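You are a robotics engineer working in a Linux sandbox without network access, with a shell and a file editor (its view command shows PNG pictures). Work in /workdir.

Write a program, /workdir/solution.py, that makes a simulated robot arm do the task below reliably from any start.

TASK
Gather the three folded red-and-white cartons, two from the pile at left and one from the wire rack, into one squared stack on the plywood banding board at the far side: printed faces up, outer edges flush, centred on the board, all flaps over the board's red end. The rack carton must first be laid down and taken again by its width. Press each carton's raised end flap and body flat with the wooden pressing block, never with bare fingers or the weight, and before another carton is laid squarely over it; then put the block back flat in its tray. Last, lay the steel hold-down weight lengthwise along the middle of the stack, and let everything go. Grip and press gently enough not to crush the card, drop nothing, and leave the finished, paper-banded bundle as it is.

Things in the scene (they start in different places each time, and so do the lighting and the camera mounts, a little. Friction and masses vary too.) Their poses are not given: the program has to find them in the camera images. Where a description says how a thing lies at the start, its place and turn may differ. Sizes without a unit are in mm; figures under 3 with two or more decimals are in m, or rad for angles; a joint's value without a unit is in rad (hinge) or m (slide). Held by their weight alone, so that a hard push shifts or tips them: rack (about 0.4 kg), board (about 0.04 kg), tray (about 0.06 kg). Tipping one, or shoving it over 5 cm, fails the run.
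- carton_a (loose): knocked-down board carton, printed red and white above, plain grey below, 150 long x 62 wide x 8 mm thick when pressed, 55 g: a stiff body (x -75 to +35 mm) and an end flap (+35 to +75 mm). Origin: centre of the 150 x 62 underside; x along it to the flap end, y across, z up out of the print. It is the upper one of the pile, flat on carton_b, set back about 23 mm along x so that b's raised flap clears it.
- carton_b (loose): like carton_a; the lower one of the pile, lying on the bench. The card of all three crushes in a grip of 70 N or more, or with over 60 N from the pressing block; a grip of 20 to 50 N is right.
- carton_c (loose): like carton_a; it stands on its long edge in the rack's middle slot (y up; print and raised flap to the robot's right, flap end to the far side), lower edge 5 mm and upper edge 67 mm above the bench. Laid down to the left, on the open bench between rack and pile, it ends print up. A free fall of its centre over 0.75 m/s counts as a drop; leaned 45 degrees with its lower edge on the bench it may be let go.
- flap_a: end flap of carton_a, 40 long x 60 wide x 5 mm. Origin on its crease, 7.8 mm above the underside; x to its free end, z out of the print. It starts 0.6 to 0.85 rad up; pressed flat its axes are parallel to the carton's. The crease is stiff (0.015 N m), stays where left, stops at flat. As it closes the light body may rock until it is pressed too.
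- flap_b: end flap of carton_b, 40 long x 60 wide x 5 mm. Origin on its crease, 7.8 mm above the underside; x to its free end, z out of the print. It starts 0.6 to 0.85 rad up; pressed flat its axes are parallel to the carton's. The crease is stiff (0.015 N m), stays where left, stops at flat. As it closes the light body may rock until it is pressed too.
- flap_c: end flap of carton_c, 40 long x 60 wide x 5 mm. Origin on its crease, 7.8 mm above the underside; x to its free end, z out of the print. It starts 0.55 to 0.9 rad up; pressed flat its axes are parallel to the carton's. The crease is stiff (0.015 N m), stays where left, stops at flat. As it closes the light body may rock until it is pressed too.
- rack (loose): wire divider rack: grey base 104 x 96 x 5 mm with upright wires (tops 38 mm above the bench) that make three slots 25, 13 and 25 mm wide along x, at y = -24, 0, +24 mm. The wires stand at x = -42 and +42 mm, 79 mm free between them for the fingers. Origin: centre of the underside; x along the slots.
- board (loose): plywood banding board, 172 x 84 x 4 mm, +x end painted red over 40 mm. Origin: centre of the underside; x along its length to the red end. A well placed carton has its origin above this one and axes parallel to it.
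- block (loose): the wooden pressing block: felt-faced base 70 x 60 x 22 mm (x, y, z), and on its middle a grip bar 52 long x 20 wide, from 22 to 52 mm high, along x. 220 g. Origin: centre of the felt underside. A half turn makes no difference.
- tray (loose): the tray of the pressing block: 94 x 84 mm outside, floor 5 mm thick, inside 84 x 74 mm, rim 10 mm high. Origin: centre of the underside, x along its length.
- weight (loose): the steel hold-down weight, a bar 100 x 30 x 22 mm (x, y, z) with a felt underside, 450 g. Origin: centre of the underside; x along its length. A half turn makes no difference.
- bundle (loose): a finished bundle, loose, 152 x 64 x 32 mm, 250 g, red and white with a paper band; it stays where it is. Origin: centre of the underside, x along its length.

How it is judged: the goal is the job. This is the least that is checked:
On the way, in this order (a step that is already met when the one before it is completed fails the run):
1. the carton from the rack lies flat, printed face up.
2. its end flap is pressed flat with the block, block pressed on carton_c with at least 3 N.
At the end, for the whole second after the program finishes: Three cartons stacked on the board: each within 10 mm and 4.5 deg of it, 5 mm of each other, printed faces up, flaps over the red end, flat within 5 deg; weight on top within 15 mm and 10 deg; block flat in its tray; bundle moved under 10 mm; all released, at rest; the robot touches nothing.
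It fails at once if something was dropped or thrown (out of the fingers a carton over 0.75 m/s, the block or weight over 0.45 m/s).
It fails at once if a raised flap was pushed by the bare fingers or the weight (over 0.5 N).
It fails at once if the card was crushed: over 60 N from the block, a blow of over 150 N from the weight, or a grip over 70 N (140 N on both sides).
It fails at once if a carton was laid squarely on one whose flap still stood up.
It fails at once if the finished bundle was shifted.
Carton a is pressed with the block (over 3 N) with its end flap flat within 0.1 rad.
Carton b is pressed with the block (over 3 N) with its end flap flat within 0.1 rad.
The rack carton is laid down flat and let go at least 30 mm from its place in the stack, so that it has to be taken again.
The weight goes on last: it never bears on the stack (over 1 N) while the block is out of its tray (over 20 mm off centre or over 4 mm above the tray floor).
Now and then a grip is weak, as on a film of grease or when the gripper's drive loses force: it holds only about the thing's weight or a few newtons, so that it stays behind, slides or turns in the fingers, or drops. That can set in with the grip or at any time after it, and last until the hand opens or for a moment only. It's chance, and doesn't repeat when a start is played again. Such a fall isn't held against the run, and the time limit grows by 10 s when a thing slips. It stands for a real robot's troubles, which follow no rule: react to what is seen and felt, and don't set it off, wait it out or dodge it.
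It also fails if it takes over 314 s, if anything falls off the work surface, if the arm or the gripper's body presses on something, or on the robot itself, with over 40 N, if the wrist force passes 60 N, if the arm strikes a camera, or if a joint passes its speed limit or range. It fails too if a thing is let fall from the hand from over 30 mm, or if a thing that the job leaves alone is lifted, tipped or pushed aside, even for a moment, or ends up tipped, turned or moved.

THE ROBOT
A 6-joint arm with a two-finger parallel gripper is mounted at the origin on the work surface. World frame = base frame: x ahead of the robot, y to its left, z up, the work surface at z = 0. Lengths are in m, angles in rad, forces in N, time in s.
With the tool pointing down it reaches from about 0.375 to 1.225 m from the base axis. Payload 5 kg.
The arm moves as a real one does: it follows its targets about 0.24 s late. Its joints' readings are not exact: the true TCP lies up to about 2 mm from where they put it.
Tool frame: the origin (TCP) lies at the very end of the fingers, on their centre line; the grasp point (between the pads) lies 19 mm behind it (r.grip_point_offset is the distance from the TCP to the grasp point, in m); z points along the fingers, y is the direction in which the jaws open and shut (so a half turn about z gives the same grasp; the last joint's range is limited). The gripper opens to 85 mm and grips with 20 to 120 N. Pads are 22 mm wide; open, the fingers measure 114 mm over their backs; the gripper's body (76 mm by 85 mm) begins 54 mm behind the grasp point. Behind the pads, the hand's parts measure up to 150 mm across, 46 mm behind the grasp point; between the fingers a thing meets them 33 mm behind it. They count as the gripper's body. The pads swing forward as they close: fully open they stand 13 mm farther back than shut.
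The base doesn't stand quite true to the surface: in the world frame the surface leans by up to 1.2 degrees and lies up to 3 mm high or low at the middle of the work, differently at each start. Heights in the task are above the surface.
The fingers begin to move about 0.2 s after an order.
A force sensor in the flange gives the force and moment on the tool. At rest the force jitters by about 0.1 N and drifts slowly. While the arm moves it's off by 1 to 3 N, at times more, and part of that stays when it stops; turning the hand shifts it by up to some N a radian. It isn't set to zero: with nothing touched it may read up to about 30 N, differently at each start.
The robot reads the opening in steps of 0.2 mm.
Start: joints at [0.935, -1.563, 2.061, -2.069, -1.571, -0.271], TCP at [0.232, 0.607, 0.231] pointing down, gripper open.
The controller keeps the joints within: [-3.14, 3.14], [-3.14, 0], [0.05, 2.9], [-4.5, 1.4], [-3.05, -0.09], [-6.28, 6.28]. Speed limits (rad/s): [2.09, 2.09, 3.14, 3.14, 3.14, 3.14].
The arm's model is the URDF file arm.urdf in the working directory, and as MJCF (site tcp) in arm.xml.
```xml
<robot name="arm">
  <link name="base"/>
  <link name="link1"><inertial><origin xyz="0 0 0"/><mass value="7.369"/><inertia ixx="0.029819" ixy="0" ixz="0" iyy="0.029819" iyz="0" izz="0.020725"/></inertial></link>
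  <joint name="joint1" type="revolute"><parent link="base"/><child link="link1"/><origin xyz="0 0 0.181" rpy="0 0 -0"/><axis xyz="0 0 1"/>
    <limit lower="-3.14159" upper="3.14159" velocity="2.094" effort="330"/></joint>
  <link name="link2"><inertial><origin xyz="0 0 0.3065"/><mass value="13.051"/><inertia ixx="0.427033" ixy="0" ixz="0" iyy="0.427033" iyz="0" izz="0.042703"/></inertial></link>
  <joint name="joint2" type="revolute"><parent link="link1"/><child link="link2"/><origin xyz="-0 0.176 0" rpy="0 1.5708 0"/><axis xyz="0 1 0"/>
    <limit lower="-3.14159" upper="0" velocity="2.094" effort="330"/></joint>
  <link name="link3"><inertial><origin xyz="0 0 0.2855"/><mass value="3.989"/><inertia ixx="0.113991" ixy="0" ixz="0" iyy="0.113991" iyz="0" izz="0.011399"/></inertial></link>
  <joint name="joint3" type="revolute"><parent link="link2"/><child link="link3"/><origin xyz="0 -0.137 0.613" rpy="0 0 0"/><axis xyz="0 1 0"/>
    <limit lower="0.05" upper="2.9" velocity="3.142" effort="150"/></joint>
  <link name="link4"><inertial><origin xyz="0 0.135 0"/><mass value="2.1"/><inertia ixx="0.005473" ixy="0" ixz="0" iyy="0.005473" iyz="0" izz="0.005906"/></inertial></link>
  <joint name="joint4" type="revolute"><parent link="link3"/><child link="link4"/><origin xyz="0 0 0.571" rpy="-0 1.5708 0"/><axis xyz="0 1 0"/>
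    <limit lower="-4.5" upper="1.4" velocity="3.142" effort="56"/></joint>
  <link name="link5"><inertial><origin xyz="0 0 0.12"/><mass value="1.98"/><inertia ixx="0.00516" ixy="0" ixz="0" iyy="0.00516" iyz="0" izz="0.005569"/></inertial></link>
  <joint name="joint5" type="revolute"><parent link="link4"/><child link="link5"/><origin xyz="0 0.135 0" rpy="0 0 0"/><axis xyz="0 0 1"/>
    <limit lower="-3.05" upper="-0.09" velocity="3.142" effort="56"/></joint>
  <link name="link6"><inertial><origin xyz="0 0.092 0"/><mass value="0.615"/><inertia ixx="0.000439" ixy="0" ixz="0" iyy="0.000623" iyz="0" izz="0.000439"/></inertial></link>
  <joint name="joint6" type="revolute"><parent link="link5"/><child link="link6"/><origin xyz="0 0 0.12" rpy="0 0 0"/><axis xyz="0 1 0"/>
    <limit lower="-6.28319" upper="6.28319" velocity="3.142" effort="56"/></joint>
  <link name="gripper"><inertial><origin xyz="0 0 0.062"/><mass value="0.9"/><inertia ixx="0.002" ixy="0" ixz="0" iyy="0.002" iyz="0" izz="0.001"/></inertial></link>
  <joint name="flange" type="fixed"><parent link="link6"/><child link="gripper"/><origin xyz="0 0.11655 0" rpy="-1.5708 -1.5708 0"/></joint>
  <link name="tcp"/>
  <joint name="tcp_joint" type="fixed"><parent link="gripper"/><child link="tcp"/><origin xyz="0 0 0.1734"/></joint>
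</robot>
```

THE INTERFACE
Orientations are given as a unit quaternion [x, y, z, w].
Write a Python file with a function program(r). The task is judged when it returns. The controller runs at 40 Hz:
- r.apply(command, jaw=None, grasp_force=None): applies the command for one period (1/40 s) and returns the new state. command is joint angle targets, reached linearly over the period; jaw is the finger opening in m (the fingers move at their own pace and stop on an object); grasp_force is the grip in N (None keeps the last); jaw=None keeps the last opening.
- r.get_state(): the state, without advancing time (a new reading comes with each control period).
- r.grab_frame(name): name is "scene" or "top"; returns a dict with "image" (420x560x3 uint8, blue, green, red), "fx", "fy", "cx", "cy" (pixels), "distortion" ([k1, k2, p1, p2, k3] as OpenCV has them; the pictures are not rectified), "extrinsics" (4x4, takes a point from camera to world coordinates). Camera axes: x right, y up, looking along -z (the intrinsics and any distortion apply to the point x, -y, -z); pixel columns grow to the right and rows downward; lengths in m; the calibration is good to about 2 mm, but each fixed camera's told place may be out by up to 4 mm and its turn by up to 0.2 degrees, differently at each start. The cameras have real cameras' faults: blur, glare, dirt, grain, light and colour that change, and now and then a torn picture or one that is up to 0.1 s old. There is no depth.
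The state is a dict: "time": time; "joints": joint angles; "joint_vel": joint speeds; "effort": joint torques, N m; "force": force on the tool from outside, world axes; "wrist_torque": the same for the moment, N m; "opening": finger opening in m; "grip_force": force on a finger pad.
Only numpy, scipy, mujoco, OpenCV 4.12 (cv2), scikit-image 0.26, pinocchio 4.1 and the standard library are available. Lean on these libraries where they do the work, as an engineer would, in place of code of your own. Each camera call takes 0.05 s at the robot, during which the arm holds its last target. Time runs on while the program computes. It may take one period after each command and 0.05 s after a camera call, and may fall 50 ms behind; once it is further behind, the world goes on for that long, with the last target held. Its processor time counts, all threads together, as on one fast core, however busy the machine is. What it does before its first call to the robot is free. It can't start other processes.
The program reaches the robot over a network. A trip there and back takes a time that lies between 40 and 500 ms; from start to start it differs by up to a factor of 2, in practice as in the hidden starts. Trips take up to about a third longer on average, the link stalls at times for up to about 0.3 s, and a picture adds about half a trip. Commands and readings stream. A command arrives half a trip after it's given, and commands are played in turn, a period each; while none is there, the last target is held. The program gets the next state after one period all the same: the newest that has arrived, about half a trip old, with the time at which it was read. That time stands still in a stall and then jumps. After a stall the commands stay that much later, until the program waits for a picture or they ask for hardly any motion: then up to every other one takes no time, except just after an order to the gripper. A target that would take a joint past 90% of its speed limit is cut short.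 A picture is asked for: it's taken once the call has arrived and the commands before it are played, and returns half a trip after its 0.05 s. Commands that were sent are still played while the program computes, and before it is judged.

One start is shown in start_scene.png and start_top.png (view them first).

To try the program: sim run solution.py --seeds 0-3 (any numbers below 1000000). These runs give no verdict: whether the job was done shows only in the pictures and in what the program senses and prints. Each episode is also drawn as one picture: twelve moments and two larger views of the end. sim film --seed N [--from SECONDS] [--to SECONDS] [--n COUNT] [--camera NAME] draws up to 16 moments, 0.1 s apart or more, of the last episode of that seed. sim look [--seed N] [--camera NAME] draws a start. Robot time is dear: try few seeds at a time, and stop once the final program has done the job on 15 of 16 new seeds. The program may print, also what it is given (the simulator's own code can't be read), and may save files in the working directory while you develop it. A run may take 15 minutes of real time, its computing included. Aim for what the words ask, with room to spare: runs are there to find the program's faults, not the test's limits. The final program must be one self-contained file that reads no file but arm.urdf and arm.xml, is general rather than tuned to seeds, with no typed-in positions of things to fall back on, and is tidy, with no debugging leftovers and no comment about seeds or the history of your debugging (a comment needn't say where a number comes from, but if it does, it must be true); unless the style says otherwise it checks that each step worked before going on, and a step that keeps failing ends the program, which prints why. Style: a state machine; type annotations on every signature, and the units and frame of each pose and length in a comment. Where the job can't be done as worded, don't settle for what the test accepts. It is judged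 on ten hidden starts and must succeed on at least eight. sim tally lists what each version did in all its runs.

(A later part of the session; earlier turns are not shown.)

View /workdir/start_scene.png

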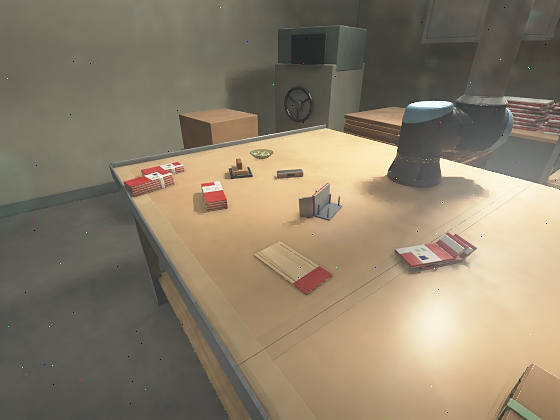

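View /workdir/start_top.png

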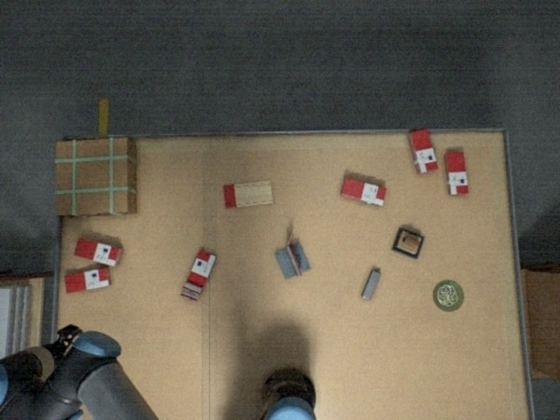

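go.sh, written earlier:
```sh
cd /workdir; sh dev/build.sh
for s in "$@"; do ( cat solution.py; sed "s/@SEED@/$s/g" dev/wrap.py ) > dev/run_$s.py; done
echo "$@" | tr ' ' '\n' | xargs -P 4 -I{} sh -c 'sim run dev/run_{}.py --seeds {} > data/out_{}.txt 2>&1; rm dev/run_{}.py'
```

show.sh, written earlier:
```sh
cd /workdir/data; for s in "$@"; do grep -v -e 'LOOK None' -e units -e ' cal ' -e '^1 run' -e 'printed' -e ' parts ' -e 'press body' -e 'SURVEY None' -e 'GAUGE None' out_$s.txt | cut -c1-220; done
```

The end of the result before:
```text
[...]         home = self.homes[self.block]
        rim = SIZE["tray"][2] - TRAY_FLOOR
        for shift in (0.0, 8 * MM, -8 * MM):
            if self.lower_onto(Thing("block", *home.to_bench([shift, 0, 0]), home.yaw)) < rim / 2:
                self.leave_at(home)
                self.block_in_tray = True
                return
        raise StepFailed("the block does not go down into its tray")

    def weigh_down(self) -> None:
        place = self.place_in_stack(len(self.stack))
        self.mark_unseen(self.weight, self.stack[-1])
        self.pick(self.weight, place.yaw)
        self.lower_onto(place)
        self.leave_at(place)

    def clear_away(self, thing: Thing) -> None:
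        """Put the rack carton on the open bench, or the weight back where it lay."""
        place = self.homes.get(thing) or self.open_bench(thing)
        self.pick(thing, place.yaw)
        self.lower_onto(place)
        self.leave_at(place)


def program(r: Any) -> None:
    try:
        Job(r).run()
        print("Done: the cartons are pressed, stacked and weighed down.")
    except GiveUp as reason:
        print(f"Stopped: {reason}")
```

```bash
cd /workdir/dev; for s in 9 10 11 12 13 14; do echo "-- $s"; cat inj_$s.txt; done; sh go.sh 11 13 14; sh show.sh 11 13 14 | grep -v rival
```

```text
-- 9
S=='LAY_DOWN' and d>0.012
S=='WEIGH_DOWN' and near(J.board)<0.02
-- 10
S=='LAY_DOWN' and d>0.04
S=='STACK' and k is J.lower and near(J.board)<0.09
S=='RETURN_BLOCK' and near(J.tray)<0.06
-- 11
S=='PRESS' and near(J.lower)<0.04 and p[2]<0.082
S=='STACK' and k is J.lower and near(J.board)<0.008 and p[2]<0.03
-- 12
S=='LAY_DOWN' and d>0.002
S=='STACK' and k is J.rack_carton and near(J.board)<0.035
-- 13
S=='LAY_DOWN' and d>0.022
S=='RETURN_BLOCK' and d>.1 or S=='RETURN_BLOCK' and near(J.tray)<0.05
S=='WEIGH_DOWN' and near(J.board)<0.07
-- 14
S=='LAY_DOWN' and p[5]<-.7 and p[2]<0.07
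S=='STACK' and k is J.upper and near(J.board)<0.06
S=='PRESS' and near(J.upper)<0.1
seed 11: ran (272.32 s, 5.72 s of it while the program computed)
  peaks (forces smoothed over 0.04 s; joint_speed as a share of its limit): {'wrist_N': 32.5, 'joint_speed': 0.78}
    18.8 touch [510. 140.] 8.64 -2.39
    25.6 touch [745. -70.] 5.96 1.38
    43.6 touch [ 295. -295.] 11.02 2.12
    44.7 LAY_DOWN carton(531.4 -38.9 36.0 y-37.5 p0.0 r90.0 f0.73)
    58.9   lean 0.36
    64.0   located carton(577.0 125.9 0.0 y-1.1 p0.0 r0.0 f0.60) [0.95, 0.91]
    64.0 STACK carton(435.6 216.3 8.0 y60.1 p0.0 r0.0 f0.63)
    81.9   set down 0.33
    84.8   located carton(446.5 236.1 0.0 y60.4 p0.0 r0.0 f0.80) [0.93, 0.93]
    84.8   located carton(666.3 -69.1 4.0 y89.2 p0.0 r0.0 f0.60) [0.97, 0.97]
    84.8 miss [0.91 0.84] -0.12 shift [ 0.94 -0.61  0.  ]
    84.8 TAKE_BLOCK None
    91.2 PRESS carton(577.0 125.9 0.0 y-1.1 p0.0 r0.0 f0.60)
    108.0   press flap 0.12
    112.6 PRESS carton(446.5 236.1 0.0 y60.4 p0.0 r0.0 f0.80)
    116.2 INJECT S=='PRESS' and near(J.lower)<0.04 and p[2]<0.082
    PRESS at 117 s: the thing slipped out of the fingers
    117.2 LET_GO None
    120.4   located block(460.3 257.4 8.0 y-123.3 p0.0 r0.0 f0.00) [0.83, 0.76]
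    120.4   located carton(577.4 126.1 0.0 y-1.1 p0.0 r0.0 f0.00) [0.97, 0.92]
    120.4   located carton(447.1 236.1 0.0 y59.3 p0.0 r0.0 f0.00) [0.95, 0.92]
    120.4 TAKE_BLOCK None
    141.0 PRESS carton(447.1 236.1 0.0 y59.3 p0.0 r0.0 f0.00)
    152.3   press flap -0.05
    157.7 PRESS carton(666.3 -69.1 4.0 y89.2 p0.0 r0.0 f0.60)
    170.8   press flap -0.14
    174.9 RETURN_BLOCK None
    190.4   set down -0.04
    193.1   located block(401.1 -191.6 5.0 y107.4 p0.0 r0.0 f0.00) [0.76, 0.9]
    193.1   located carton(447.5 235.8 0.0 y58.4 p0.0 r0.0 f0.00) [0.96, 0.93]
    193.1   located carton(667.2 -69.3 4.0 y89.5 p0.0 r0.0 f0.00) [0.96, 0.98]
    193.1 STACK carton(447.5 235.8 0.0 y58.4 p0.0 r0.0 f0.00)
    205.5 INJECT S=='STACK' and k is J.lower and near(J.board)<0.008 and p[2]<0.03
    STACK at 206 s: the thing slipped out of the fingers
    206.5 LET_GO None
    210.2   located carton(678.1 -61.2 12.0 y89.4 p0.0 r0.0 f0.00) [0.95, 0.98]
    210.2 STACK carton(678.1 -61.2 12.0 y89.4 p0.0 r0.0 f0.00)
    227.3   set down 0.34
    230.2   located carton(667.6 -69.2 12.0 y89.1 p0.0 r0.0 f0.00) [0.96, 0.98]
    230.2 miss [ 0.05 -0.39] -0.39 shift [ 0.74 -0.71  0.  ]
    230.2 STACK carton(577.4 126.1 0.0 y-1.1 p0.0 r0.0 f0.00)
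    245.1   set down 0.40
    247.9   located carton(667.4 -70.6 20.0 y88.7 p0.0 r0.0 f0.00) [0.96, 0.98]
    247.9 miss [-1.33 -0.28] -0.84 shift [0.58 0.35 0.  ]
    247.9 WEIGH_DOWN None
    264.9   set down 0.19
    267.7   located weight(666.8 -67.0 28.0 y90.2 p0.0 r0.0 f0.00) [0.9, 0.89]
    267.7   located carton(668.2 -69.9 20.0 y88.9 p0.0 r0.0 f0.00) [0.91, 0.97]
    Done: the cartons are pressed, stacked and weighed down.
seed 11 drawn, picture: /workdir/pics/film_74_11.png
seed 13: ran (269.81 s, 6.46 s of it while the program computed)
  peaks (forces smoothed over 0.04 s; joint_speed as a share of its limit): {'wrist_N': 30.26, 'joint_speed': 0.73}
    16.6 touch [480. 105.] 8.78 0.43
    25.0 touch [775.  50.] 6.86 -1.83
    38.8 touch [ 315. -275.] 7.16 0.79
    40.0 LAY_DOWN carton(452.9 -74.5 36.0 y-10.0 p0.0 r90.0 f0.73)
    45.9 INJECT S=='LAY_DOWN' and d>0.022
    LAY_DOWN at 47 s: the thing slipped out of the fingers
    46.9 LET_GO None
    50.0   located carton(449.5 -69.0 34.0 y-10.1 p0.0 r93.3 f0.73) [0.73, 0.84]
    50.0 LAY_DOWN carton(449.5 -69.0 34.0 y-10.1 p0.0 r93.3 f0.73)
    75.1   lean 1.16
    80.0   located carton(647.5 219.4 0.0 y-1.8 p0.0 r0.0 f0.80) [0.95, 0.98]
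    80.0 STACK carton(490.8 253.8 8.0 y93.1 p0.0 r0.0 f0.66)
    94.5   set down 0.12
    97.3   located carton(488.1 276.5 0.0 y93.0 p0.0 r0.0 f0.60) [0.94, 0.98]
    97.3   located carton(694.5 35.1 4.0 y91.3 p0.0 r0.0 f0.70) [0.96, 0.98]
    97.3 miss [-0.66 -0.83] -0.28 shift [-0.75 -0.02  0.  ]
    97.3 TAKE_BLOCK None
    103.6 PRESS carton(647.5 219.4 0.0 y-1.8 p0.0 r0.0 f0.80)
    113.8   press flap 3.00
    117.9 PRESS carton(488.1 276.5 0.0 y93.0 p0.0 r0.0 f0.60)
    128.9   press flap 0.14
    133.5 PRESS carton(694.5 35.1 4.0 y91.3 p0.0 r0.0 f0.70)
    143.8   press flap -0.16
    147.8 RETURN_BLOCK None
    147.8 INJECT S=='RETURN_BLOCK' and d>.1 or S=='RETURN_BLOCK' and near(J.tray)<0.05
    RETURN_BLOCK at 148 s: the grip went weak
    148.4 LET_GO None
    LET_GO at 149 s: the thing slipped out of the fingers
    148.7 LET_GO None
    152.0   located block(696.1 2.8 12.0 y89.5 p0.0 r0.0 f0.00) [0.73, 0.83]
    152.0   located carton(647.8 219.7 0.0 y-1.5 p0.0 r0.0 f0.00) [0.95, 0.99]
    152.0   located carton(488.4 276.8 0.0 y92.7 p0.0 r0.0 f0.00) [0.93, 0.98]
    152.0   located carton(695.0 34.5 4.0 y91.6 p0.0 r0.0 f0.00) [0.91, 0.98]
    152.0 TAKE_BLOCK None
    166.1 RETURN_BLOCK None
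    177.3   set down 0.16
    180.0   located block(442.4 -266.3 5.0 y96.1 p0.0 r0.0 f0.00) [0.82, 0.91]
    180.0 STACK carton(488.4 276.8 0.0 y92.7 p0.0 r0.0 f0.00)
    194.6   set down 0.10
    197.3   located carton(694.9 33.8 12.0 y91.6 p0.0 r0.0 f0.00) [0.96, 0.98]
    197.3 miss [-0.78  0.06] 0.05 shift [-0.71 -0.01  0.  ]
    197.3 STACK carton(647.8 219.7 0.0 y-1.5 p0.0 r0.0 f0.00)
    212.3   set down 0.22
    215.1   located carton(694.9 35.5 20.0 y91.5 p0.0 r0.0 f0.00) [0.96, 0.98]
    215.1 miss [1.   0.02] -0.08 shift [-0.65 -0.87  0.  ]
    215.1 WEIGH_DOWN None
    224.8 INJECT S=='WEIGH_DOWN' and near(J.board)<0.07
    WEIGH_DOWN at 226 s: the thing slipped out of the fingers
    225.8 LET_GO None
    229.2   located weight(636.0 27.7 0.0 y92.8 p0.0 r0.0 f0.00) [0.92, 0.95]
    229.2   located carton(694.7 35.6 20.0 y91.6 p0.0 r0.0 f0.00) [0.96, 0.98]
    229.2 WEIGH_DOWN None
    WEIGH_DOWN at 240 s: no firm grip: 0 N at 26 mm
    240.2 LET_GO None
    243.8   located weight(636.0 27.7 0.0 y92.8 p0.0 r0.0 f0.00) [0.95, 0.97]
    243.8   located carton(695.0 35.5 20.0 y91.7 p0.0 r0.0 f0.00) [0.96, 0.98]
    243.8 WEIGH_DOWN None
    WEIGH_DOWN at 254 s: no firm grip: 0 N at 26 mm
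    254.2 LET_GO None
    257.9   located weight(636.0 27.7 0.0 y92.8 p0.0 r0.0 f0.00) [0.95, 0.97]
    257.9   located carton(695.3 35.4 20.0 y91.8 p0.0 r0.0 f0.00) [0.96, 0.98]
    257.9 WEIGH_DOWN None
    WEIGH_DOWN at 268 s: no firm grip: 0 N at 26 mm
    Stopped: WEIGH_DOWN failed 4 times in a row: no firm grip: 0 N at 26 mm
seed 13 drawn, picture: /workdir/pics/film_73_13.png
seed 14: ran (176.67 s, 4.47 s of it while the program computed)
  peaks (forces smoothed over 0.04 s; joint_speed as a share of its limit): {'wrist_N': 30.6, 'joint_speed': 0.7}
    13.4 touch [530. 200.] 8.80 -0.64
    19.5 touch [740.  45.] 6.41 1.93
    30.4 touch [ 385. -165.] 6.93 1.81
    31.6 LAY_DOWN carton(499.4 -15.8 36.0 y4.8 p0.0 r90.0 f0.73)
    38.8 INJECT S=='LAY_DOWN' and p[5]<-.7 and p[2]<0.07
    40.1   lean 12.04
    45.0   located carton(436.6 164.2 0.0 y-1.8 p0.0 r0.0 f0.80) [0.97, 0.96]
    45.0 STACK carton(545.3 349.4 8.0 y89.1 p0.0 r0.0 f0.62)
    54.3 INJECT S=='STACK' and k is J.upper and near(J.board)<0.06
    STACK at 55 s: the thing slipped out of the fingers
    55.2 LET_GO None
    58.5   located carton(545.6 374.1 0.0 y90.3 p0.0 r0.0 f0.80) [0.96, 0.97]
    58.5   located carton(722.7 45.4 2.5 y84.1 p1.0 r5.2 f0.60) [0.96, 0.98]
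    58.5 STACK carton(722.7 45.4 2.5 y84.1 p1.0 r5.2 f0.60)
    73.1   set down 1.10
    76.0   located carton(545.5 374.2 0.0 y90.3 p0.0 r0.0 f0.80) [0.96, 0.96]
    76.0   located carton(666.0 42.1 4.0 y87.7 p0.0 r0.0 f0.60) [0.96, 0.97]
    76.0 miss [ 0.07 -0.48] -0.25 shift [-0.44  0.01  0.  ]
    76.0 TAKE_BLOCK None
    81.5 PRESS carton(436.6 164.2 0.0 y-1.8 p0.0 r0.0 f0.80)
    100.6   press flap -0.25
    105.5 PRESS carton(545.5 374.2 0.0 y90.3 p0.0 r0.0 f0.80)
    115.2   press flap 0.21
    118.9 PRESS carton(666.0 42.1 4.0 y87.7 p0.0 r0.0 f0.60)
    121.9 INJECT S=='PRESS' and near(J.upper)<0.1
    PRESS at 123 s: the thing slipped out of the fingers
    122.9 LET_GO None
    126.0   located block(729.7 87.5 0.0 y77.2 p0.0 r0.0 f0.00) [0.83, 0.43]
    126.0   located carton(437.0 164.3 0.0 y-1.8 p0.0 r0.0 f0.00) [0.97, 0.97]
    126.0   located carton(546.0 374.5 0.0 y89.9 p0.0 r0.0 f0.00) [0.96, 0.97]
    126.0   located carton(666.1 42.1 4.0 y87.8 p0.0 r0.0 f0.60) [0.96, 0.97]
    126.0 TAKE_BLOCK None
    TAKE_BLOCK at 137 s: no firm grip: 0 N at 16 mm
    136.6 LET_GO None
    140.0   located block(729.7 87.5 0.0 y77.2 p0.0 r0.0 f0.00) [0.79, 0.44]
    140.0 TAKE_BLOCK None
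    TAKE_BLOCK at 149 s: no firm grip: 0 N at 16 mm
    149.5 LET_GO None
    152.9   located block(729.7 87.5 0.0 y77.2 p0.0 r0.0 f0.00) [0.8, 0.4]
    152.9 TAKE_BLOCK None
    TAKE_BLOCK at 162 s: no firm grip: 0 N at 16 mm
    162.3 LET_GO None
    165.7   located block(729.7 87.5 0.0 y77.2 p0.0 r0.0 f0.00) [0.78, 0.4]
    165.7 TAKE_BLOCK None
    TAKE_BLOCK at 175 s: no firm grip: 0 N at 16 mm
    Stopped: TAKE_BLOCK failed 4 times in a row: no firm grip: 0 N at 16 mm
seed 14 drawn, picture: /workdir/pics/film_75_14.png
```

```bash
cd /workdir/dev; cat lg.py; python lg.py 13 229 241 8; echo; python lg.py 14 126 137 8; echo; python lg.py 13 108 118 5
```

View /workdir/pics/film_75_14.png

```text
import numpy as np,sys
np.set_printoptions(suppress=True,linewidth=200,precision=2)
L=np.loadtxt(f'/workdir/data/log_{sys.argv[1]}.txt'); L[:,[1,2,3,6,10,11]]*=1000
a,b,k=float(sys.argv[2]),float(sys.argv[3]),int(sys.argv[4])
S=L[(L[:,0]>a)&(L[:,0]<b)]; S[:,7:10]-=np.median(S[:8,7:10],0); S[:,13:]-=np.median(S[:8,13:],0)
print('t x y z yaw roll zfelt fx fy fz jaw open grip mx my mz')
for l in S[::k]: print(' '.join('%.2f'%v for v in l))
t x y z yaw roll zfelt fx fy fz jaw open grip mx my mz
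229.03 573.20 177.31 140.00 1.60 0.00 127.79 0.03 -0.07 -1.22 48.00 47.90 0.00 -0.01 -0.02 0.00
232.75 573.20 177.31 140.00 1.60 0.00 140.00 -0.02 -1.73 -0.25 52.00 47.90 0.00 -0.08 -0.06 0.00
232.92 574.95 173.14 138.89 1.60 0.00 140.00 -0.06 -0.99 -0.38 52.00 47.90 0.00 -0.08 -0.06 0.01
233.14 585.35 148.38 132.26 1.60 0.00 140.00 0.19 -1.17 -0.46 52.00 47.90 0.00 -0.08 -0.06 -0.00
233.38 603.62 104.90 120.64 1.61 0.00 139.85 -0.06 -1.29 -0.28 52.00 51.98 0.00 -0.03 -0.04 0.00
233.57 622.31 60.39 108.73 1.61 0.00 137.53 0.31 0.51 0.24 52.00 51.98 0.00 0.02 -0.02 0.00
233.75 633.69 33.29 101.49 1.62 0.00 131.02 -0.22 -0.45 1.67 52.00 51.98 0.00 -0.02 -0.02 -0.01
233.93 636.03 27.74 100.00 1.62 0.00 121.11 -0.45 -0.73 -0.52 52.00 51.98 0.00 -0.09 -0.06 0.00
234.15 636.03 27.74 96.65 1.62 0.00 109.33 -0.80 -1.18 -0.98 52.00 51.98 0.00 -0.18 -0.10 -0.01
234.38 636.03 27.74 77.74 1.62 0.00 102.16 -0.97 -1.32 -0.18 52.00 51.98 0.00 -0.18 -0.10 -0.01
234.57 636.03 27.74 50.02 1.62 0.00 99.63 0.02 -0.56 0.28 52.00 51.98 0.00 -0.11 -0.07 -0.00
234.76 636.03 27.74 30.97 1.62 0.00 91.64 -0.55 -1.21 0.48 52.00 51.98 0.00 -0.11 -0.06 0.00
234.94 636.03 27.74 27.53 1.62 0.00 73.68 -1.12 -1.24 0.86 52.00 51.98 0.00 -0.10 -0.07 0.01
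235.17 636.03 27.74 27.53 1.62 0.00 49.30 -1.24 -1.42 0.14 52.00 51.98 0.00 -0.10 -0.06 0.00
235.38 636.03 27.74 27.53 1.62 0.00 33.40 -0.40 -1.28 0.53 52.00 51.98 0.00 -0.09 -0.06 0.01
235.55 636.03 27.74 27.53 1.62 0.00 28.89 -0.45 -1.36 0.46 52.00 51.98 0.00 -0.10 -0.07 0.01
235.77 636.03 27.74 26.88 1.62 0.00 27.73 -0.67 -0.74 0.31 52.00 51.98 0.00 -0.10 -0.07 -0.01
235.97 636.03 27.74 26.35 1.62 0.00 27.56 -0.33 -0.65 0.51 52.00 51.98 0.00 -0.10 -0.07 0.01
236.18 636.03 27.74 26.17 1.62 0.00 27.34 -0.12 -1.36 0.31 52.00 51.98 0.00 -0.10 -0.06 0.00
236.36 636.03 27.74 25.68 1.62 0.00 26.84 -0.17 -0.90 0.46 52.00 51.98 0.00 -0.09 -0.07 -0.00
236.57 636.03 27.74 25.21 1.62 0.00 26.40 -0.16 -1.17 -0.01 52.00 51.98 0.00 -0.10 -0.08 -0.00
236.76 636.03 27.74 24.84 1.62 0.00 26.06 -0.18 -1.12 0.39 52.00 51.98 0.00 -0.10 -0.07 -0.00
236.97 636.03 27.74 24.39 1.62 0.00 25.57 -0.15 -1.12 0.55 52.00 51.98 0.00 -0.09 -0.07 0.01
237.18 636.03 27.74 24.00 1.62 0.00 25.19 -0.29 -1.09 0.57 52.00 51.98 0.00 -0.10 -0.06 0.01
237.37 636.03 27.74 23.68 1.62 0.00 24.87 0.11 -1.23 0.61 52.00 51.98 0.00 -0.11 -0.06 0.01
237.54 636.03 27.74 23.26 1.62 0.00 24.44 -0.18 -1.54 0.67 52.00 51.98 0.00 -0.12 -0.07 0.00
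237.77 636.03 27.74 26.79 1.62 0.00 24.17 -2.65 -0.81 6.96 52.00 51.98 3.08 0.01 0.47 0.03
237.88 636.03 27.74 28.38 1.62 0.00 24.08 -3.17 -0.77 9.79 52.00 51.98 4.33 0.06 0.63 0.03
238.16 636.03 27.74 28.38 1.62 0.00 24.15 -1.38 -1.03 6.54 52.00 51.98 2.92 -0.05 0.24 0.02
238.33 636.03 27.74 28.38 1.62 0.00 25.34 -0.15 -1.38 0.12 38.00 51.98 0.00 -0.09 -0.05 0.01
238.55 636.03 27.74 28.38 1.62 0.00 27.73 -0.26 -1.22 -0.40 26.00 51.98 0.00 -0.08 -0.06 0.00
238.77 636.03 27.74 28.38 1.62 0.00 28.28 -0.20 -0.86 -0.22 26.00 47.22 0.00 -0.07 -0.07 -0.00
238.92 636.03 27.74 28.38 1.62 0.00 28.35 -0.49 -0.91 -0.46 26.00 38.14 0.00 -0.08 -0.07 0.00
239.17 636.03 27.74 28.38 1.62 0.00 28.38 -0.03 -1.16 -0.23 26.00 26.10 0.00 -0.08 -0.07 0.00
239.34 636.03 27.74 28.38 1.62 0.00 28.38 -0.40 -0.76 -0.42 26.00 26.10 0.00 -0.07 -0.06 0.00
239.57 636.03 27.74 28.38 1.62 0.00 28.38 -0.33 -0.97 -0.26 26.00 26.10 0.00 -0.08 -0.07 -0.01
239.78 636.03 27.74 28.38 1.62 0.00 28.38 -0.42 -1.03 -0.23 26.00 26.10 0.00 -0.07 -0.07 -0.00
239.97 636.03 27.74 28.38 1.62 0.00 28.38 -0.21 -0.80 -0.44 26.00 26.10 0.00 -0.08 -0.06 -0.00
240.18 636.03 27.74 28.38 1.62 0.00 28.38 -0.15 -0.89 -0.46 27.86 26.10 0.00 -0.08 -0.06 0.00
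240.34 636.03 27.74 28.38 1.62 0.00 28.38 -0.27 -0.76 -0.42 41.86 26.10 0.00 -0.07 -0.06 -0.00
240.53 636.03 27.74 28.38 1.62 0.00 28.38 -0.44 -0.77 -0.23 48.00 26.10 0.00 -0.07 -0.07 -0.00
240.78 636.03 27.74 28.38 1.62 0.00 28.38 -0.45 -1.04 -0.42 48.00 32.23 0.00 -0.08 -0.06 0.00
240.97 636.03 27.74 28.39 1.62 0.00 28.38 -0.51 -1.06 -0.61 48.00 46.31 0.00 -0.08 -0.07 -0.00

t x y z yaw roll zfelt fx fy fz jaw open grip mx my mz
126.03 573.20 -177.31 140.00 1.53 0.00 136.60 0.21 -1.24 -0.31 38.00 37.91 0.00 -0.12 0.04 -0.00
129.28 573.93 -176.08 139.81 1.53 0.00 140.00 0.33 -0.27 0.01 42.00 37.91 0.00 0.00 0.00 -0.00
129.50 582.91 -160.89 137.52 1.52 0.00 140.00 0.20 -0.11 0.28 42.00 37.91 0.00 0.00 0.00 -0.00
129.71 605.21 -123.18 131.82 1.49 0.00 139.90 -0.42 -0.69 -0.39 42.00 41.99 0.00 -0.04 0.02 -0.00
129.90 638.07 -67.61 123.43 1.45 0.00 138.72 -0.80 -2.36 0.02 42.00 41.99 0.00 -0.09 0.05 0.01
130.07 674.13 -6.61 114.21 1.41 0.00 135.67 -1.15 -0.19 0.13 42.00 41.99 0.00 -0.10 0.06 0.01
130.30 704.81 45.27 106.37 1.38 0.00 128.11 -1.57 -2.87 -0.08 42.00 41.99 0.00 -0.06 0.04 0.00
130.50 723.62 77.10 101.56 1.35 0.00 119.66 -0.19 -0.05 1.30 42.00 41.99 0.00 0.00 -0.00 -0.01
130.69 729.58 87.17 100.04 1.35 0.00 111.58 -0.68 -1.10 0.55 42.00 41.99 0.00 0.07 -0.05 0.01
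130.90 729.75 87.45 99.13 1.35 0.00 104.74 0.68 -0.14 -1.26 42.00 41.99 0.00 0.12 -0.07 0.01
131.09 729.75 87.45 85.71 1.35 0.00 101.35 0.34 -0.25 0.66 42.00 41.99 0.00 0.09 -0.05 -0.00
131.30 729.75 87.45 64.48 1.35 0.00 99.88 -0.93 -0.27 0.14 42.00 41.99 0.00 0.02 -0.03 -0.01
131.49 729.75 87.45 55.24 1.35 0.00 93.22 -1.09 -0.41 0.55 42.00 41.99 0.00 0.00 -0.01 -0.01
131.68 729.75 87.45 55.12 1.35 0.00 77.76 0.08 -0.62 0.85 42.00 41.99 0.00 -0.01 0.02 -0.01
131.90 729.75 87.45 55.12 1.35 0.00 60.80 -0.41 -0.33 -0.15 42.00 41.99 0.00 -0.00 0.00 -0.01
132.09 729.75 87.45 55.00 1.35 0.00 56.26 -0.22 -0.17 0.82 42.00 41.99 0.00 -0.00 0.01 -0.01
132.28 729.75 87.45 54.01 1.35 0.00 55.34 -0.15 -0.64 0.80 42.00 41.99 0.00 0.00 0.01 -0.01
132.50 729.75 87.45 53.57 1.35 0.00 55.11 -0.61 -0.54 0.89 42.00 41.99 0.00 -0.01 0.01 -0.01
132.67 729.75 87.45 52.99 1.35 0.00 54.63 -0.58 -0.50 0.61 42.00 41.99 0.00 -0.01 0.01 -0.01
132.90 729.75 87.45 52.31 1.35 0.00 53.85 -0.67 -0.22 0.04 42.00 41.99 0.00 -0.00 -0.01 -0.02
133.09 729.75 87.45 51.72 1.35 0.00 53.30 -0.73 -0.42 0.13 42.00 41.99 0.00 -0.00 0.00 -0.01
133.31 729.75 87.45 51.10 1.35 0.00 52.58 -0.62 -0.58 0.08 42.00 41.99 0.00 0.00 -0.01 -0.01
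133.50 729.75 87.45 50.41 1.35 0.00 51.98 -0.32 -0.41 -0.04 42.00 41.99 0.00 -0.00 -0.01 -0.01
133.66 729.75 87.45 49.94 1.35 0.00 51.51 -0.42 -0.62 -0.02 42.00 41.99 0.00 0.00 -0.00 -0.01
133.89 729.75 87.45 49.19 1.35 0.00 50.75 0.20 -0.64 0.22 42.00 41.99 0.00 -0.00 0.00 -0.01
134.09 729.75 87.45 48.58 1.35 0.00 50.14 0.19 -0.54 0.21 42.00 41.99 0.00 -0.00 0.00 -0.01
134.29 729.75 87.45 52.92 1.35 0.00 49.88 -2.42 -0.49 8.35 42.00 41.99 3.99 0.00 0.48 -0.02
134.49 729.75 87.45 53.09 1.35 0.00 49.71 -4.07 -0.31 12.85 42.00 41.99 6.81 0.01 0.72 -0.03
134.70 729.75 87.45 53.09 1.35 0.00 51.06 0.02 -1.06 0.07 38.50 41.99 0.00 0.00 -0.00 0.00
134.90 729.75 87.45 53.09 1.35 0.00 52.67 -0.09 -0.98 -0.45 24.50 41.99 0.00 -0.00 -0.01 -0.01
135.06 729.75 87.45 53.09 1.35 0.00 52.98 -0.44 -0.37 -0.46 16.00 41.99 0.00 -0.00 -0.01 -0.01
135.30 729.75 87.45 53.09 1.35 0.00 53.07 -0.14 -0.71 -0.10 16.00 28.37 0.00 -0.00 -0.01 -0.00
135.49 729.75 87.45 53.09 1.35 0.00 53.08 -0.59 -0.78 -0.69 16.00 16.12 0.00 -0.00 -0.01 -0.01
135.70 729.75 87.45 53.09 1.35 0.00 53.08 -0.42 -0.80 -0.32 16.00 15.89 0.00 0.00 -0.01 -0.01
135.88 729.75 87.45 53.09 1.35 0.00 53.08 -0.27 -1.05 -0.08 16.00 15.89 0.00 0.00 -0.02 -0.00
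136.11 729.75 87.45 53.09 1.35 0.00 53.08 -0.71 -1.04 -0.45 16.00 15.89 0.00 0.00 -0.01 -0.01
136.28 729.75 87.45 53.09 1.35 0.00 53.08 -0.34 -0.83 -0.16 16.00 15.89 0.00 -0.00 -0.02 -0.00
136.48 729.75 87.45 53.09 1.35 0.00 53.08 -0.22 -0.67 -0.52 16.00 15.89 0.00 0.00 -0.02 -0.01
136.69 729.75 87.45 53.09 1.35 0.00 53.08 -0.32 -0.82 -0.17 21.25 15.89 0.00 -0.01 -0.02 -0.01
136.90 729.75 87.45 53.09 1.35 0.00 53.09 -0.44 -0.52 -0.20 35.25 15.89 0.00 0.00 -0.01 -0.00

t x y z yaw roll zfelt fx fy fz jaw open grip mx my mz
108.03 669.30 217.49 89.62 -0.04 0.00 89.71 0.74 0.80 0.06 16.00 19.29 22.69 0.01 0.01 0.01
108.13 670.46 218.56 89.62 -0.03 0.00 89.65 0.13 -0.23 0.46 16.00 19.29 22.69 -0.00 0.00 0.00
108.27 670.61 218.70 89.62 -0.03 0.00 89.61 -0.11 0.46 0.33 16.00 19.29 22.69 -0.01 -0.00 0.00
108.35 670.61 218.70 88.97 -0.03 0.00 89.53 0.30 0.45 1.23 16.00 19.29 22.69 -0.01 0.01 -0.00
108.52 670.61 218.70 86.67 -0.03 0.00 89.45 0.44 -0.24 -0.92 16.00 19.29 22.69 -0.03 0.00 -0.00
108.65 670.61 218.70 84.80 -0.03 0.00 89.43 0.74 0.58 -0.12 16.00 19.29 22.69 -0.05 0.00 -0.00
108.75 670.61 218.70 84.57 -0.03 0.00 89.39 0.10 -0.11 -0.42 16.00 19.29 22.69 -0.06 0.02 0.00
108.88 670.80 218.69 84.46 -0.03 0.00 89.09 0.21 -0.02 -0.62 16.00 19.29 22.69 -0.07 0.03 -0.01
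109.03 671.63 218.67 83.99 -0.03 0.00 87.58 0.06 -0.40 -0.15 16.00 19.29 22.69 -0.07 0.04 0.00
109.16 673.35 218.61 83.02 -0.03 0.00 85.88 0.20 -0.13 0.00 16.00 19.29 22.69 -0.08 0.05 0.01
109.28 675.86 218.53 81.33 -0.03 0.00 84.91 0.22 0.74 -0.02 16.00 19.29 22.69 -0.08 0.05 -0.01
109.38 678.90 218.44 78.92 -0.03 0.00 84.52 0.33 0.01 0.02 16.00 19.29 22.69 -0.08 0.06 -0.02
109.53 682.05 218.34 75.83 -0.03 0.00 84.00 0.12 0.48 -0.04 16.00 19.29 22.69 -0.08 0.07 -0.02
109.62 684.89 218.25 72.28 -0.03 0.00 83.40 0.01 0.06 -0.02 16.00 19.29 22.69 -0.08 0.07 0.00
109.78 687.19 218.18 68.69 -0.03 0.00 81.84 0.49 -0.02 -0.17 16.00 19.29 22.69 -0.09 0.06 -0.00
109.91 688.82 218.13 65.50 -0.03 0.00 79.76 0.23 0.11 0.25 16.00 19.29 22.72 -0.07 0.11 -0.00
110.03 689.84 218.10 63.06 -0.03 0.00 77.43 -0.00 0.35 0.38 16.00 19.29 22.72 -0.08 0.09 -0.02
110.16 690.38 218.08 61.58 -0.03 0.00 74.13 -0.18 0.07 0.67 16.00 19.29 22.72 -0.08 0.09 -0.02
110.23 690.59 218.07 60.99 -0.03 0.00 72.09 -0.42 -0.24 0.33 16.00 19.29 22.72 -0.08 0.09 -0.00
110.39 690.62 218.07 60.92 -0.03 0.00 67.86 -0.35 0.22 1.02 16.00 19.29 22.72 -0.09 0.08 -0.01
110.50 690.62 218.07 60.92 -0.03 0.00 65.34 -0.05 0.29 0.52 16.00 19.29 22.72 -0.08 0.08 -0.02
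110.63 690.62 218.07 60.92 -0.03 0.00 63.00 -0.09 0.62 -0.13 16.00 19.29 22.72 -0.08 0.09 -0.02
110.76 690.66 218.07 60.63 -0.03 0.00 61.72 0.34 0.41 0.62 16.00 19.29 22.72 -0.08 0.08 -0.01
110.89 690.77 218.07 59.92 -0.03 0.00 61.06 -0.32 0.24 0.50 16.00 19.29 22.72 -0.08 0.09 -0.00
111.03 690.89 218.06 59.20 -0.03 0.00 60.84 0.26 -0.06 0.50 16.00 19.29 22.72 -0.08 0.09 0.00
111.14 690.94 218.06 58.87 -0.03 0.00 60.77 0.29 0.06 0.37 16.00 19.29 22.72 -0.08 0.09 -0.01
111.23 690.95 218.06 58.79 -0.03 0.00 60.65 0.38 0.25 0.40 16.00 19.29 22.72 -0.08 0.09 -0.00
111.39 691.03 218.06 58.26 -0.03 0.00 60.07 0.36 -0.13 0.46 16.00 19.29 22.72 -0.08 0.07 0.00
111.50 691.10 218.06 57.82 -0.03 0.00 59.63 0.48 0.30 0.35 16.00 19.29 22.72 -0.08 0.07 -0.01
111.65 691.20 218.05 57.18 -0.03 0.00 59.02 0.12 0.69 0.60 16.00 19.29 22.72 -0.08 0.06 -0.02
111.78 691.25 218.05 56.88 -0.03 0.00 58.74 0.46 0.57 0.69 16.00 19.29 22.72 -0.09 0.07 -0.02
111.91 691.30 218.05 56.54 -0.03 0.00 58.35 0.50 0.34 0.79 16.00 19.29 22.72 -0.08 0.07 -0.01
112.01 691.36 218.05 56.14 -0.03 0.00 57.96 0.23 0.37 0.91 16.00 19.29 22.72 -0.07 0.07 -0.01
112.12 691.44 218.05 55.65 -0.03 0.00 57.46 0.22 0.71 0.69 16.00 19.29 22.72 -0.08 0.07 -0.02
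112.27 691.52 218.04 55.12 -0.03 0.00 56.96 0.60 0.39 0.31 16.00 19.29 22.72 -0.08 0.06 -0.02
112.41 691.58 218.04 54.73 -0.03 0.00 56.54 0.90 0.61 0.52 16.00 19.29 22.72 -0.08 0.09 -0.02
112.53 691.65 218.04 54.33 -0.03 0.00 56.17 0.61 0.38 0.33 16.00 19.29 22.72 -0.08 0.09 -0.01
112.62 691.70 218.04 53.96 -0.03 0.00 55.81 0.48 0.09 0.54 16.00 19.29 22.72 -0.07 0.09 -0.01
112.78 691.79 218.04 53.42 -0.03 0.00 55.18 0.17 0.47 0.35 16.00 19.29 22.72 -0.08 0.08 -0.02
112.88 691.86 218.03 52.99 -0.03 0.00 54.82 0.30 0.07 0.62 16.00 19.29 22.72 -0.08 0.09 -0.01
113.02 691.92 218.03 52.56 -0.03 0.00 54.39 -0.03 0.62 0.40 16.00 19.29 22.72 -0.08 0.08 -0.01
113.14 691.98 218.03 52.16 -0.03 0.00 54.01 0.56 0.36 0.42 16.00 19.29 22.72 -0.08 0.09 -0.01
113.28 692.04 218.03 51.78 -0.03 0.00 53.62 0.19 -0.07 0.31 16.00 19.29 22.72 -0.08 0.09 -0.01
113.38 692.11 218.03 51.34 -0.03 0.00 53.22 0.58 -0.08 0.69 16.00 19.29 22.72 -0.07 0.09 -0.01
113.47 692.17 218.02 50.99 -0.03 0.00 52.81 0.35 0.13 0.33 16.00 19.29 22.72 -0.08 0.10 -0.01
113.65 692.25 218.02 50.44 -0.03 0.00 52.32 0.16 0.66 3.23 16.00 19.29 23.01 -0.01 0.17 -0.01
113.78 692.28 218.02 50.29 -0.03 0.00 52.18 -0.36 0.20 6.83 16.00 19.29 23.37 -0.09 0.38 -0.02
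113.90 692.29 218.02 52.44 -0.03 0.00 52.03 -0.95 0.15 10.67 16.00 19.29 23.80 -0.16 0.59 -0.01
114.02 692.42 218.02 54.90 -0.03 0.00 51.88 -1.36 -0.20 14.04 16.00 19.29 24.19 -0.24 0.79 -0.01
114.16 691.97 218.03 55.62 -0.03 0.00 51.71 -1.95 -0.21 18.36 16.00 19.29 24.65 -0.32 1.01 -0.01
114.28 688.67 218.13 55.62 -0.03 0.00 51.70 -1.36 -0.42 15.83 16.00 19.29 24.44 -0.23 0.80 -0.03
114.39 681.22 218.37 55.62 -0.03 0.00 52.12 -0.65 0.37 3.64 16.00 19.29 23.11 -0.06 0.57 -0.03
114.50 669.89 218.72 55.62 -0.03 0.00 53.08 0.33 0.35 0.10 16.00 19.29 22.73 -0.08 0.06 -0.02
114.65 656.01 219.16 55.62 -0.03 0.00 54.65 0.93 0.51 -0.44 16.00 19.29 22.73 -0.08 -0.01 -0.02
114.77 641.55 219.61 55.62 -0.03 0.00 55.14 0.46 0.67 -0.69 16.00 19.29 22.73 -0.08 -0.03 -0.02
114.87 628.59 220.02 55.62 -0.03 0.00 55.32 0.58 0.28 0.50 16.00 19.29 22.73 -0.08 -0.00 -0.00
115.03 618.88 220.32 55.62 -0.03 0.00 55.40 1.20 0.45 0.44 16.00 19.29 22.73 -0.08 -0.02 -0.01
115.15 613.34 220.49 55.62 -0.03 0.00 55.46 0.32 -0.51 -0.92 16.00 19.29 22.73 -0.09 -0.01 -0.02
115.28 611.57 220.55 55.62 -0.03 0.00 55.49 0.61 0.17 0.00 16.00 19.29 22.73 -0.09 0.04 -0.01
115.40 611.50 220.55 55.62 -0.03 0.00 55.49 0.78 0.33 0.25 16.00 19.29 22.73 -0.08 0.08 -0.00
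115.52 611.50 220.55 55.62 -0.03 0.00 55.48 0.52 0.31 -0.38 16.00 19.29 22.73 -0.07 0.10 -0.02
115.63 611.50 220.55 55.62 -0.03 0.00 55.46 -0.13 0.30 -0.25 16.00 19.29 22.73 -0.07 0.10 -0.02
115.78 611.50 220.55 55.62 -0.03 0.00 55.45 0.28 -0.10 -0.34 16.00 19.29 22.73 -0.08 0.08 -0.01
115.91 611.50 220.55 55.62 -0.03 0.00 55.44 1.16 0.42 -0.81 16.00 19.29 22.73 -0.08 0.05 -0.01
116.03 611.50 220.55 55.04 -0.03 0.00 55.44 0.68 0.61 -0.81 16.00 19.29 22.73 -0.08 0.05 -0.01
116.16 611.50 220.55 54.46 -0.03 0.00 55.44 0.36 -0.12 -0.17 16.00 19.29 22.73 -0.08 0.05 -0.00
116.27 611.50 220.55 53.89 -0.03 0.00 55.44 0.42 0.16 -0.74 16.00 19.29 22.73 -0.08 0.04 -0.01
116.37 611.50 220.55 53.88 -0.03 0.00 55.40 0.57 0.23 -0.11 16.00 19.29 22.73 -0.07 0.04 -0.01
116.52 611.50 220.55 53.58 -0.03 0.00 55.04 0.09 -0.19 -0.25 16.00 19.29 22.73 -0.08 0.05 -0.01
116.63 611.50 220.55 53.12 -0.03 0.00 54.60 0.16 0.36 0.27 16.00 19.29 22.73 -0.08 0.05 -0.02
116.75 611.50 220.55 52.79 -0.03 0.00 54.15 0.56 0.07 -0.09 16.00 19.29 22.73 -0.07 0.05 -0.02
116.81 611.50 220.55 52.44 -0.03 0.00 53.98 0.64 0.58 -0.00 16.00 19.29 22.73 -0.08 0.06 -0.01
117.00 611.50 220.55 52.32 -0.03 0.00 53.61 0.45 0.37 -0.17 16.00 19.29 22.73 -0.07 0.06 -0.01
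117.13 611.50 220.55 52.32 -0.03 0.00 53.26 0.31 0.21 0.10 16.00 19.29 22.73 -0.08 0.05 -0.02
117.25 611.50 220.55 52.32 -0.03 0.00 52.99 0.60 0.79 0.06 16.00 19.29 22.73 -0.08 0.05 -0.02
117.40 611.50 220.55 51.94 -0.03 0.00 52.57 0.46 0.04 0.00 16.00 19.29 22.73 -0.08 0.05 -0.01
117.53 611.50 220.55 51.69 -0.03 0.00 52.37 -1.04 0.53 3.17 16.00 19.29 23.06 -0.09 0.41 -0.02
117.64 611.50 220.55 51.65 -0.03 0.00 52.35 -1.36 0.53 4.17 16.00 19.29 23.17 -0.12 0.54 -0.02
117.77 611.50 220.55 51.63 -0.03 0.00 52.33 -1.50 0.50 5.58 16.00 19.29 23.28 -0.13 0.68 -0.02
117.89 611.50 220.55 52.45 -0.03 0.00 52.26 -3.83 0.19 9.74 16.00 19.29 23.78 -0.21 1.29 -0.01
```

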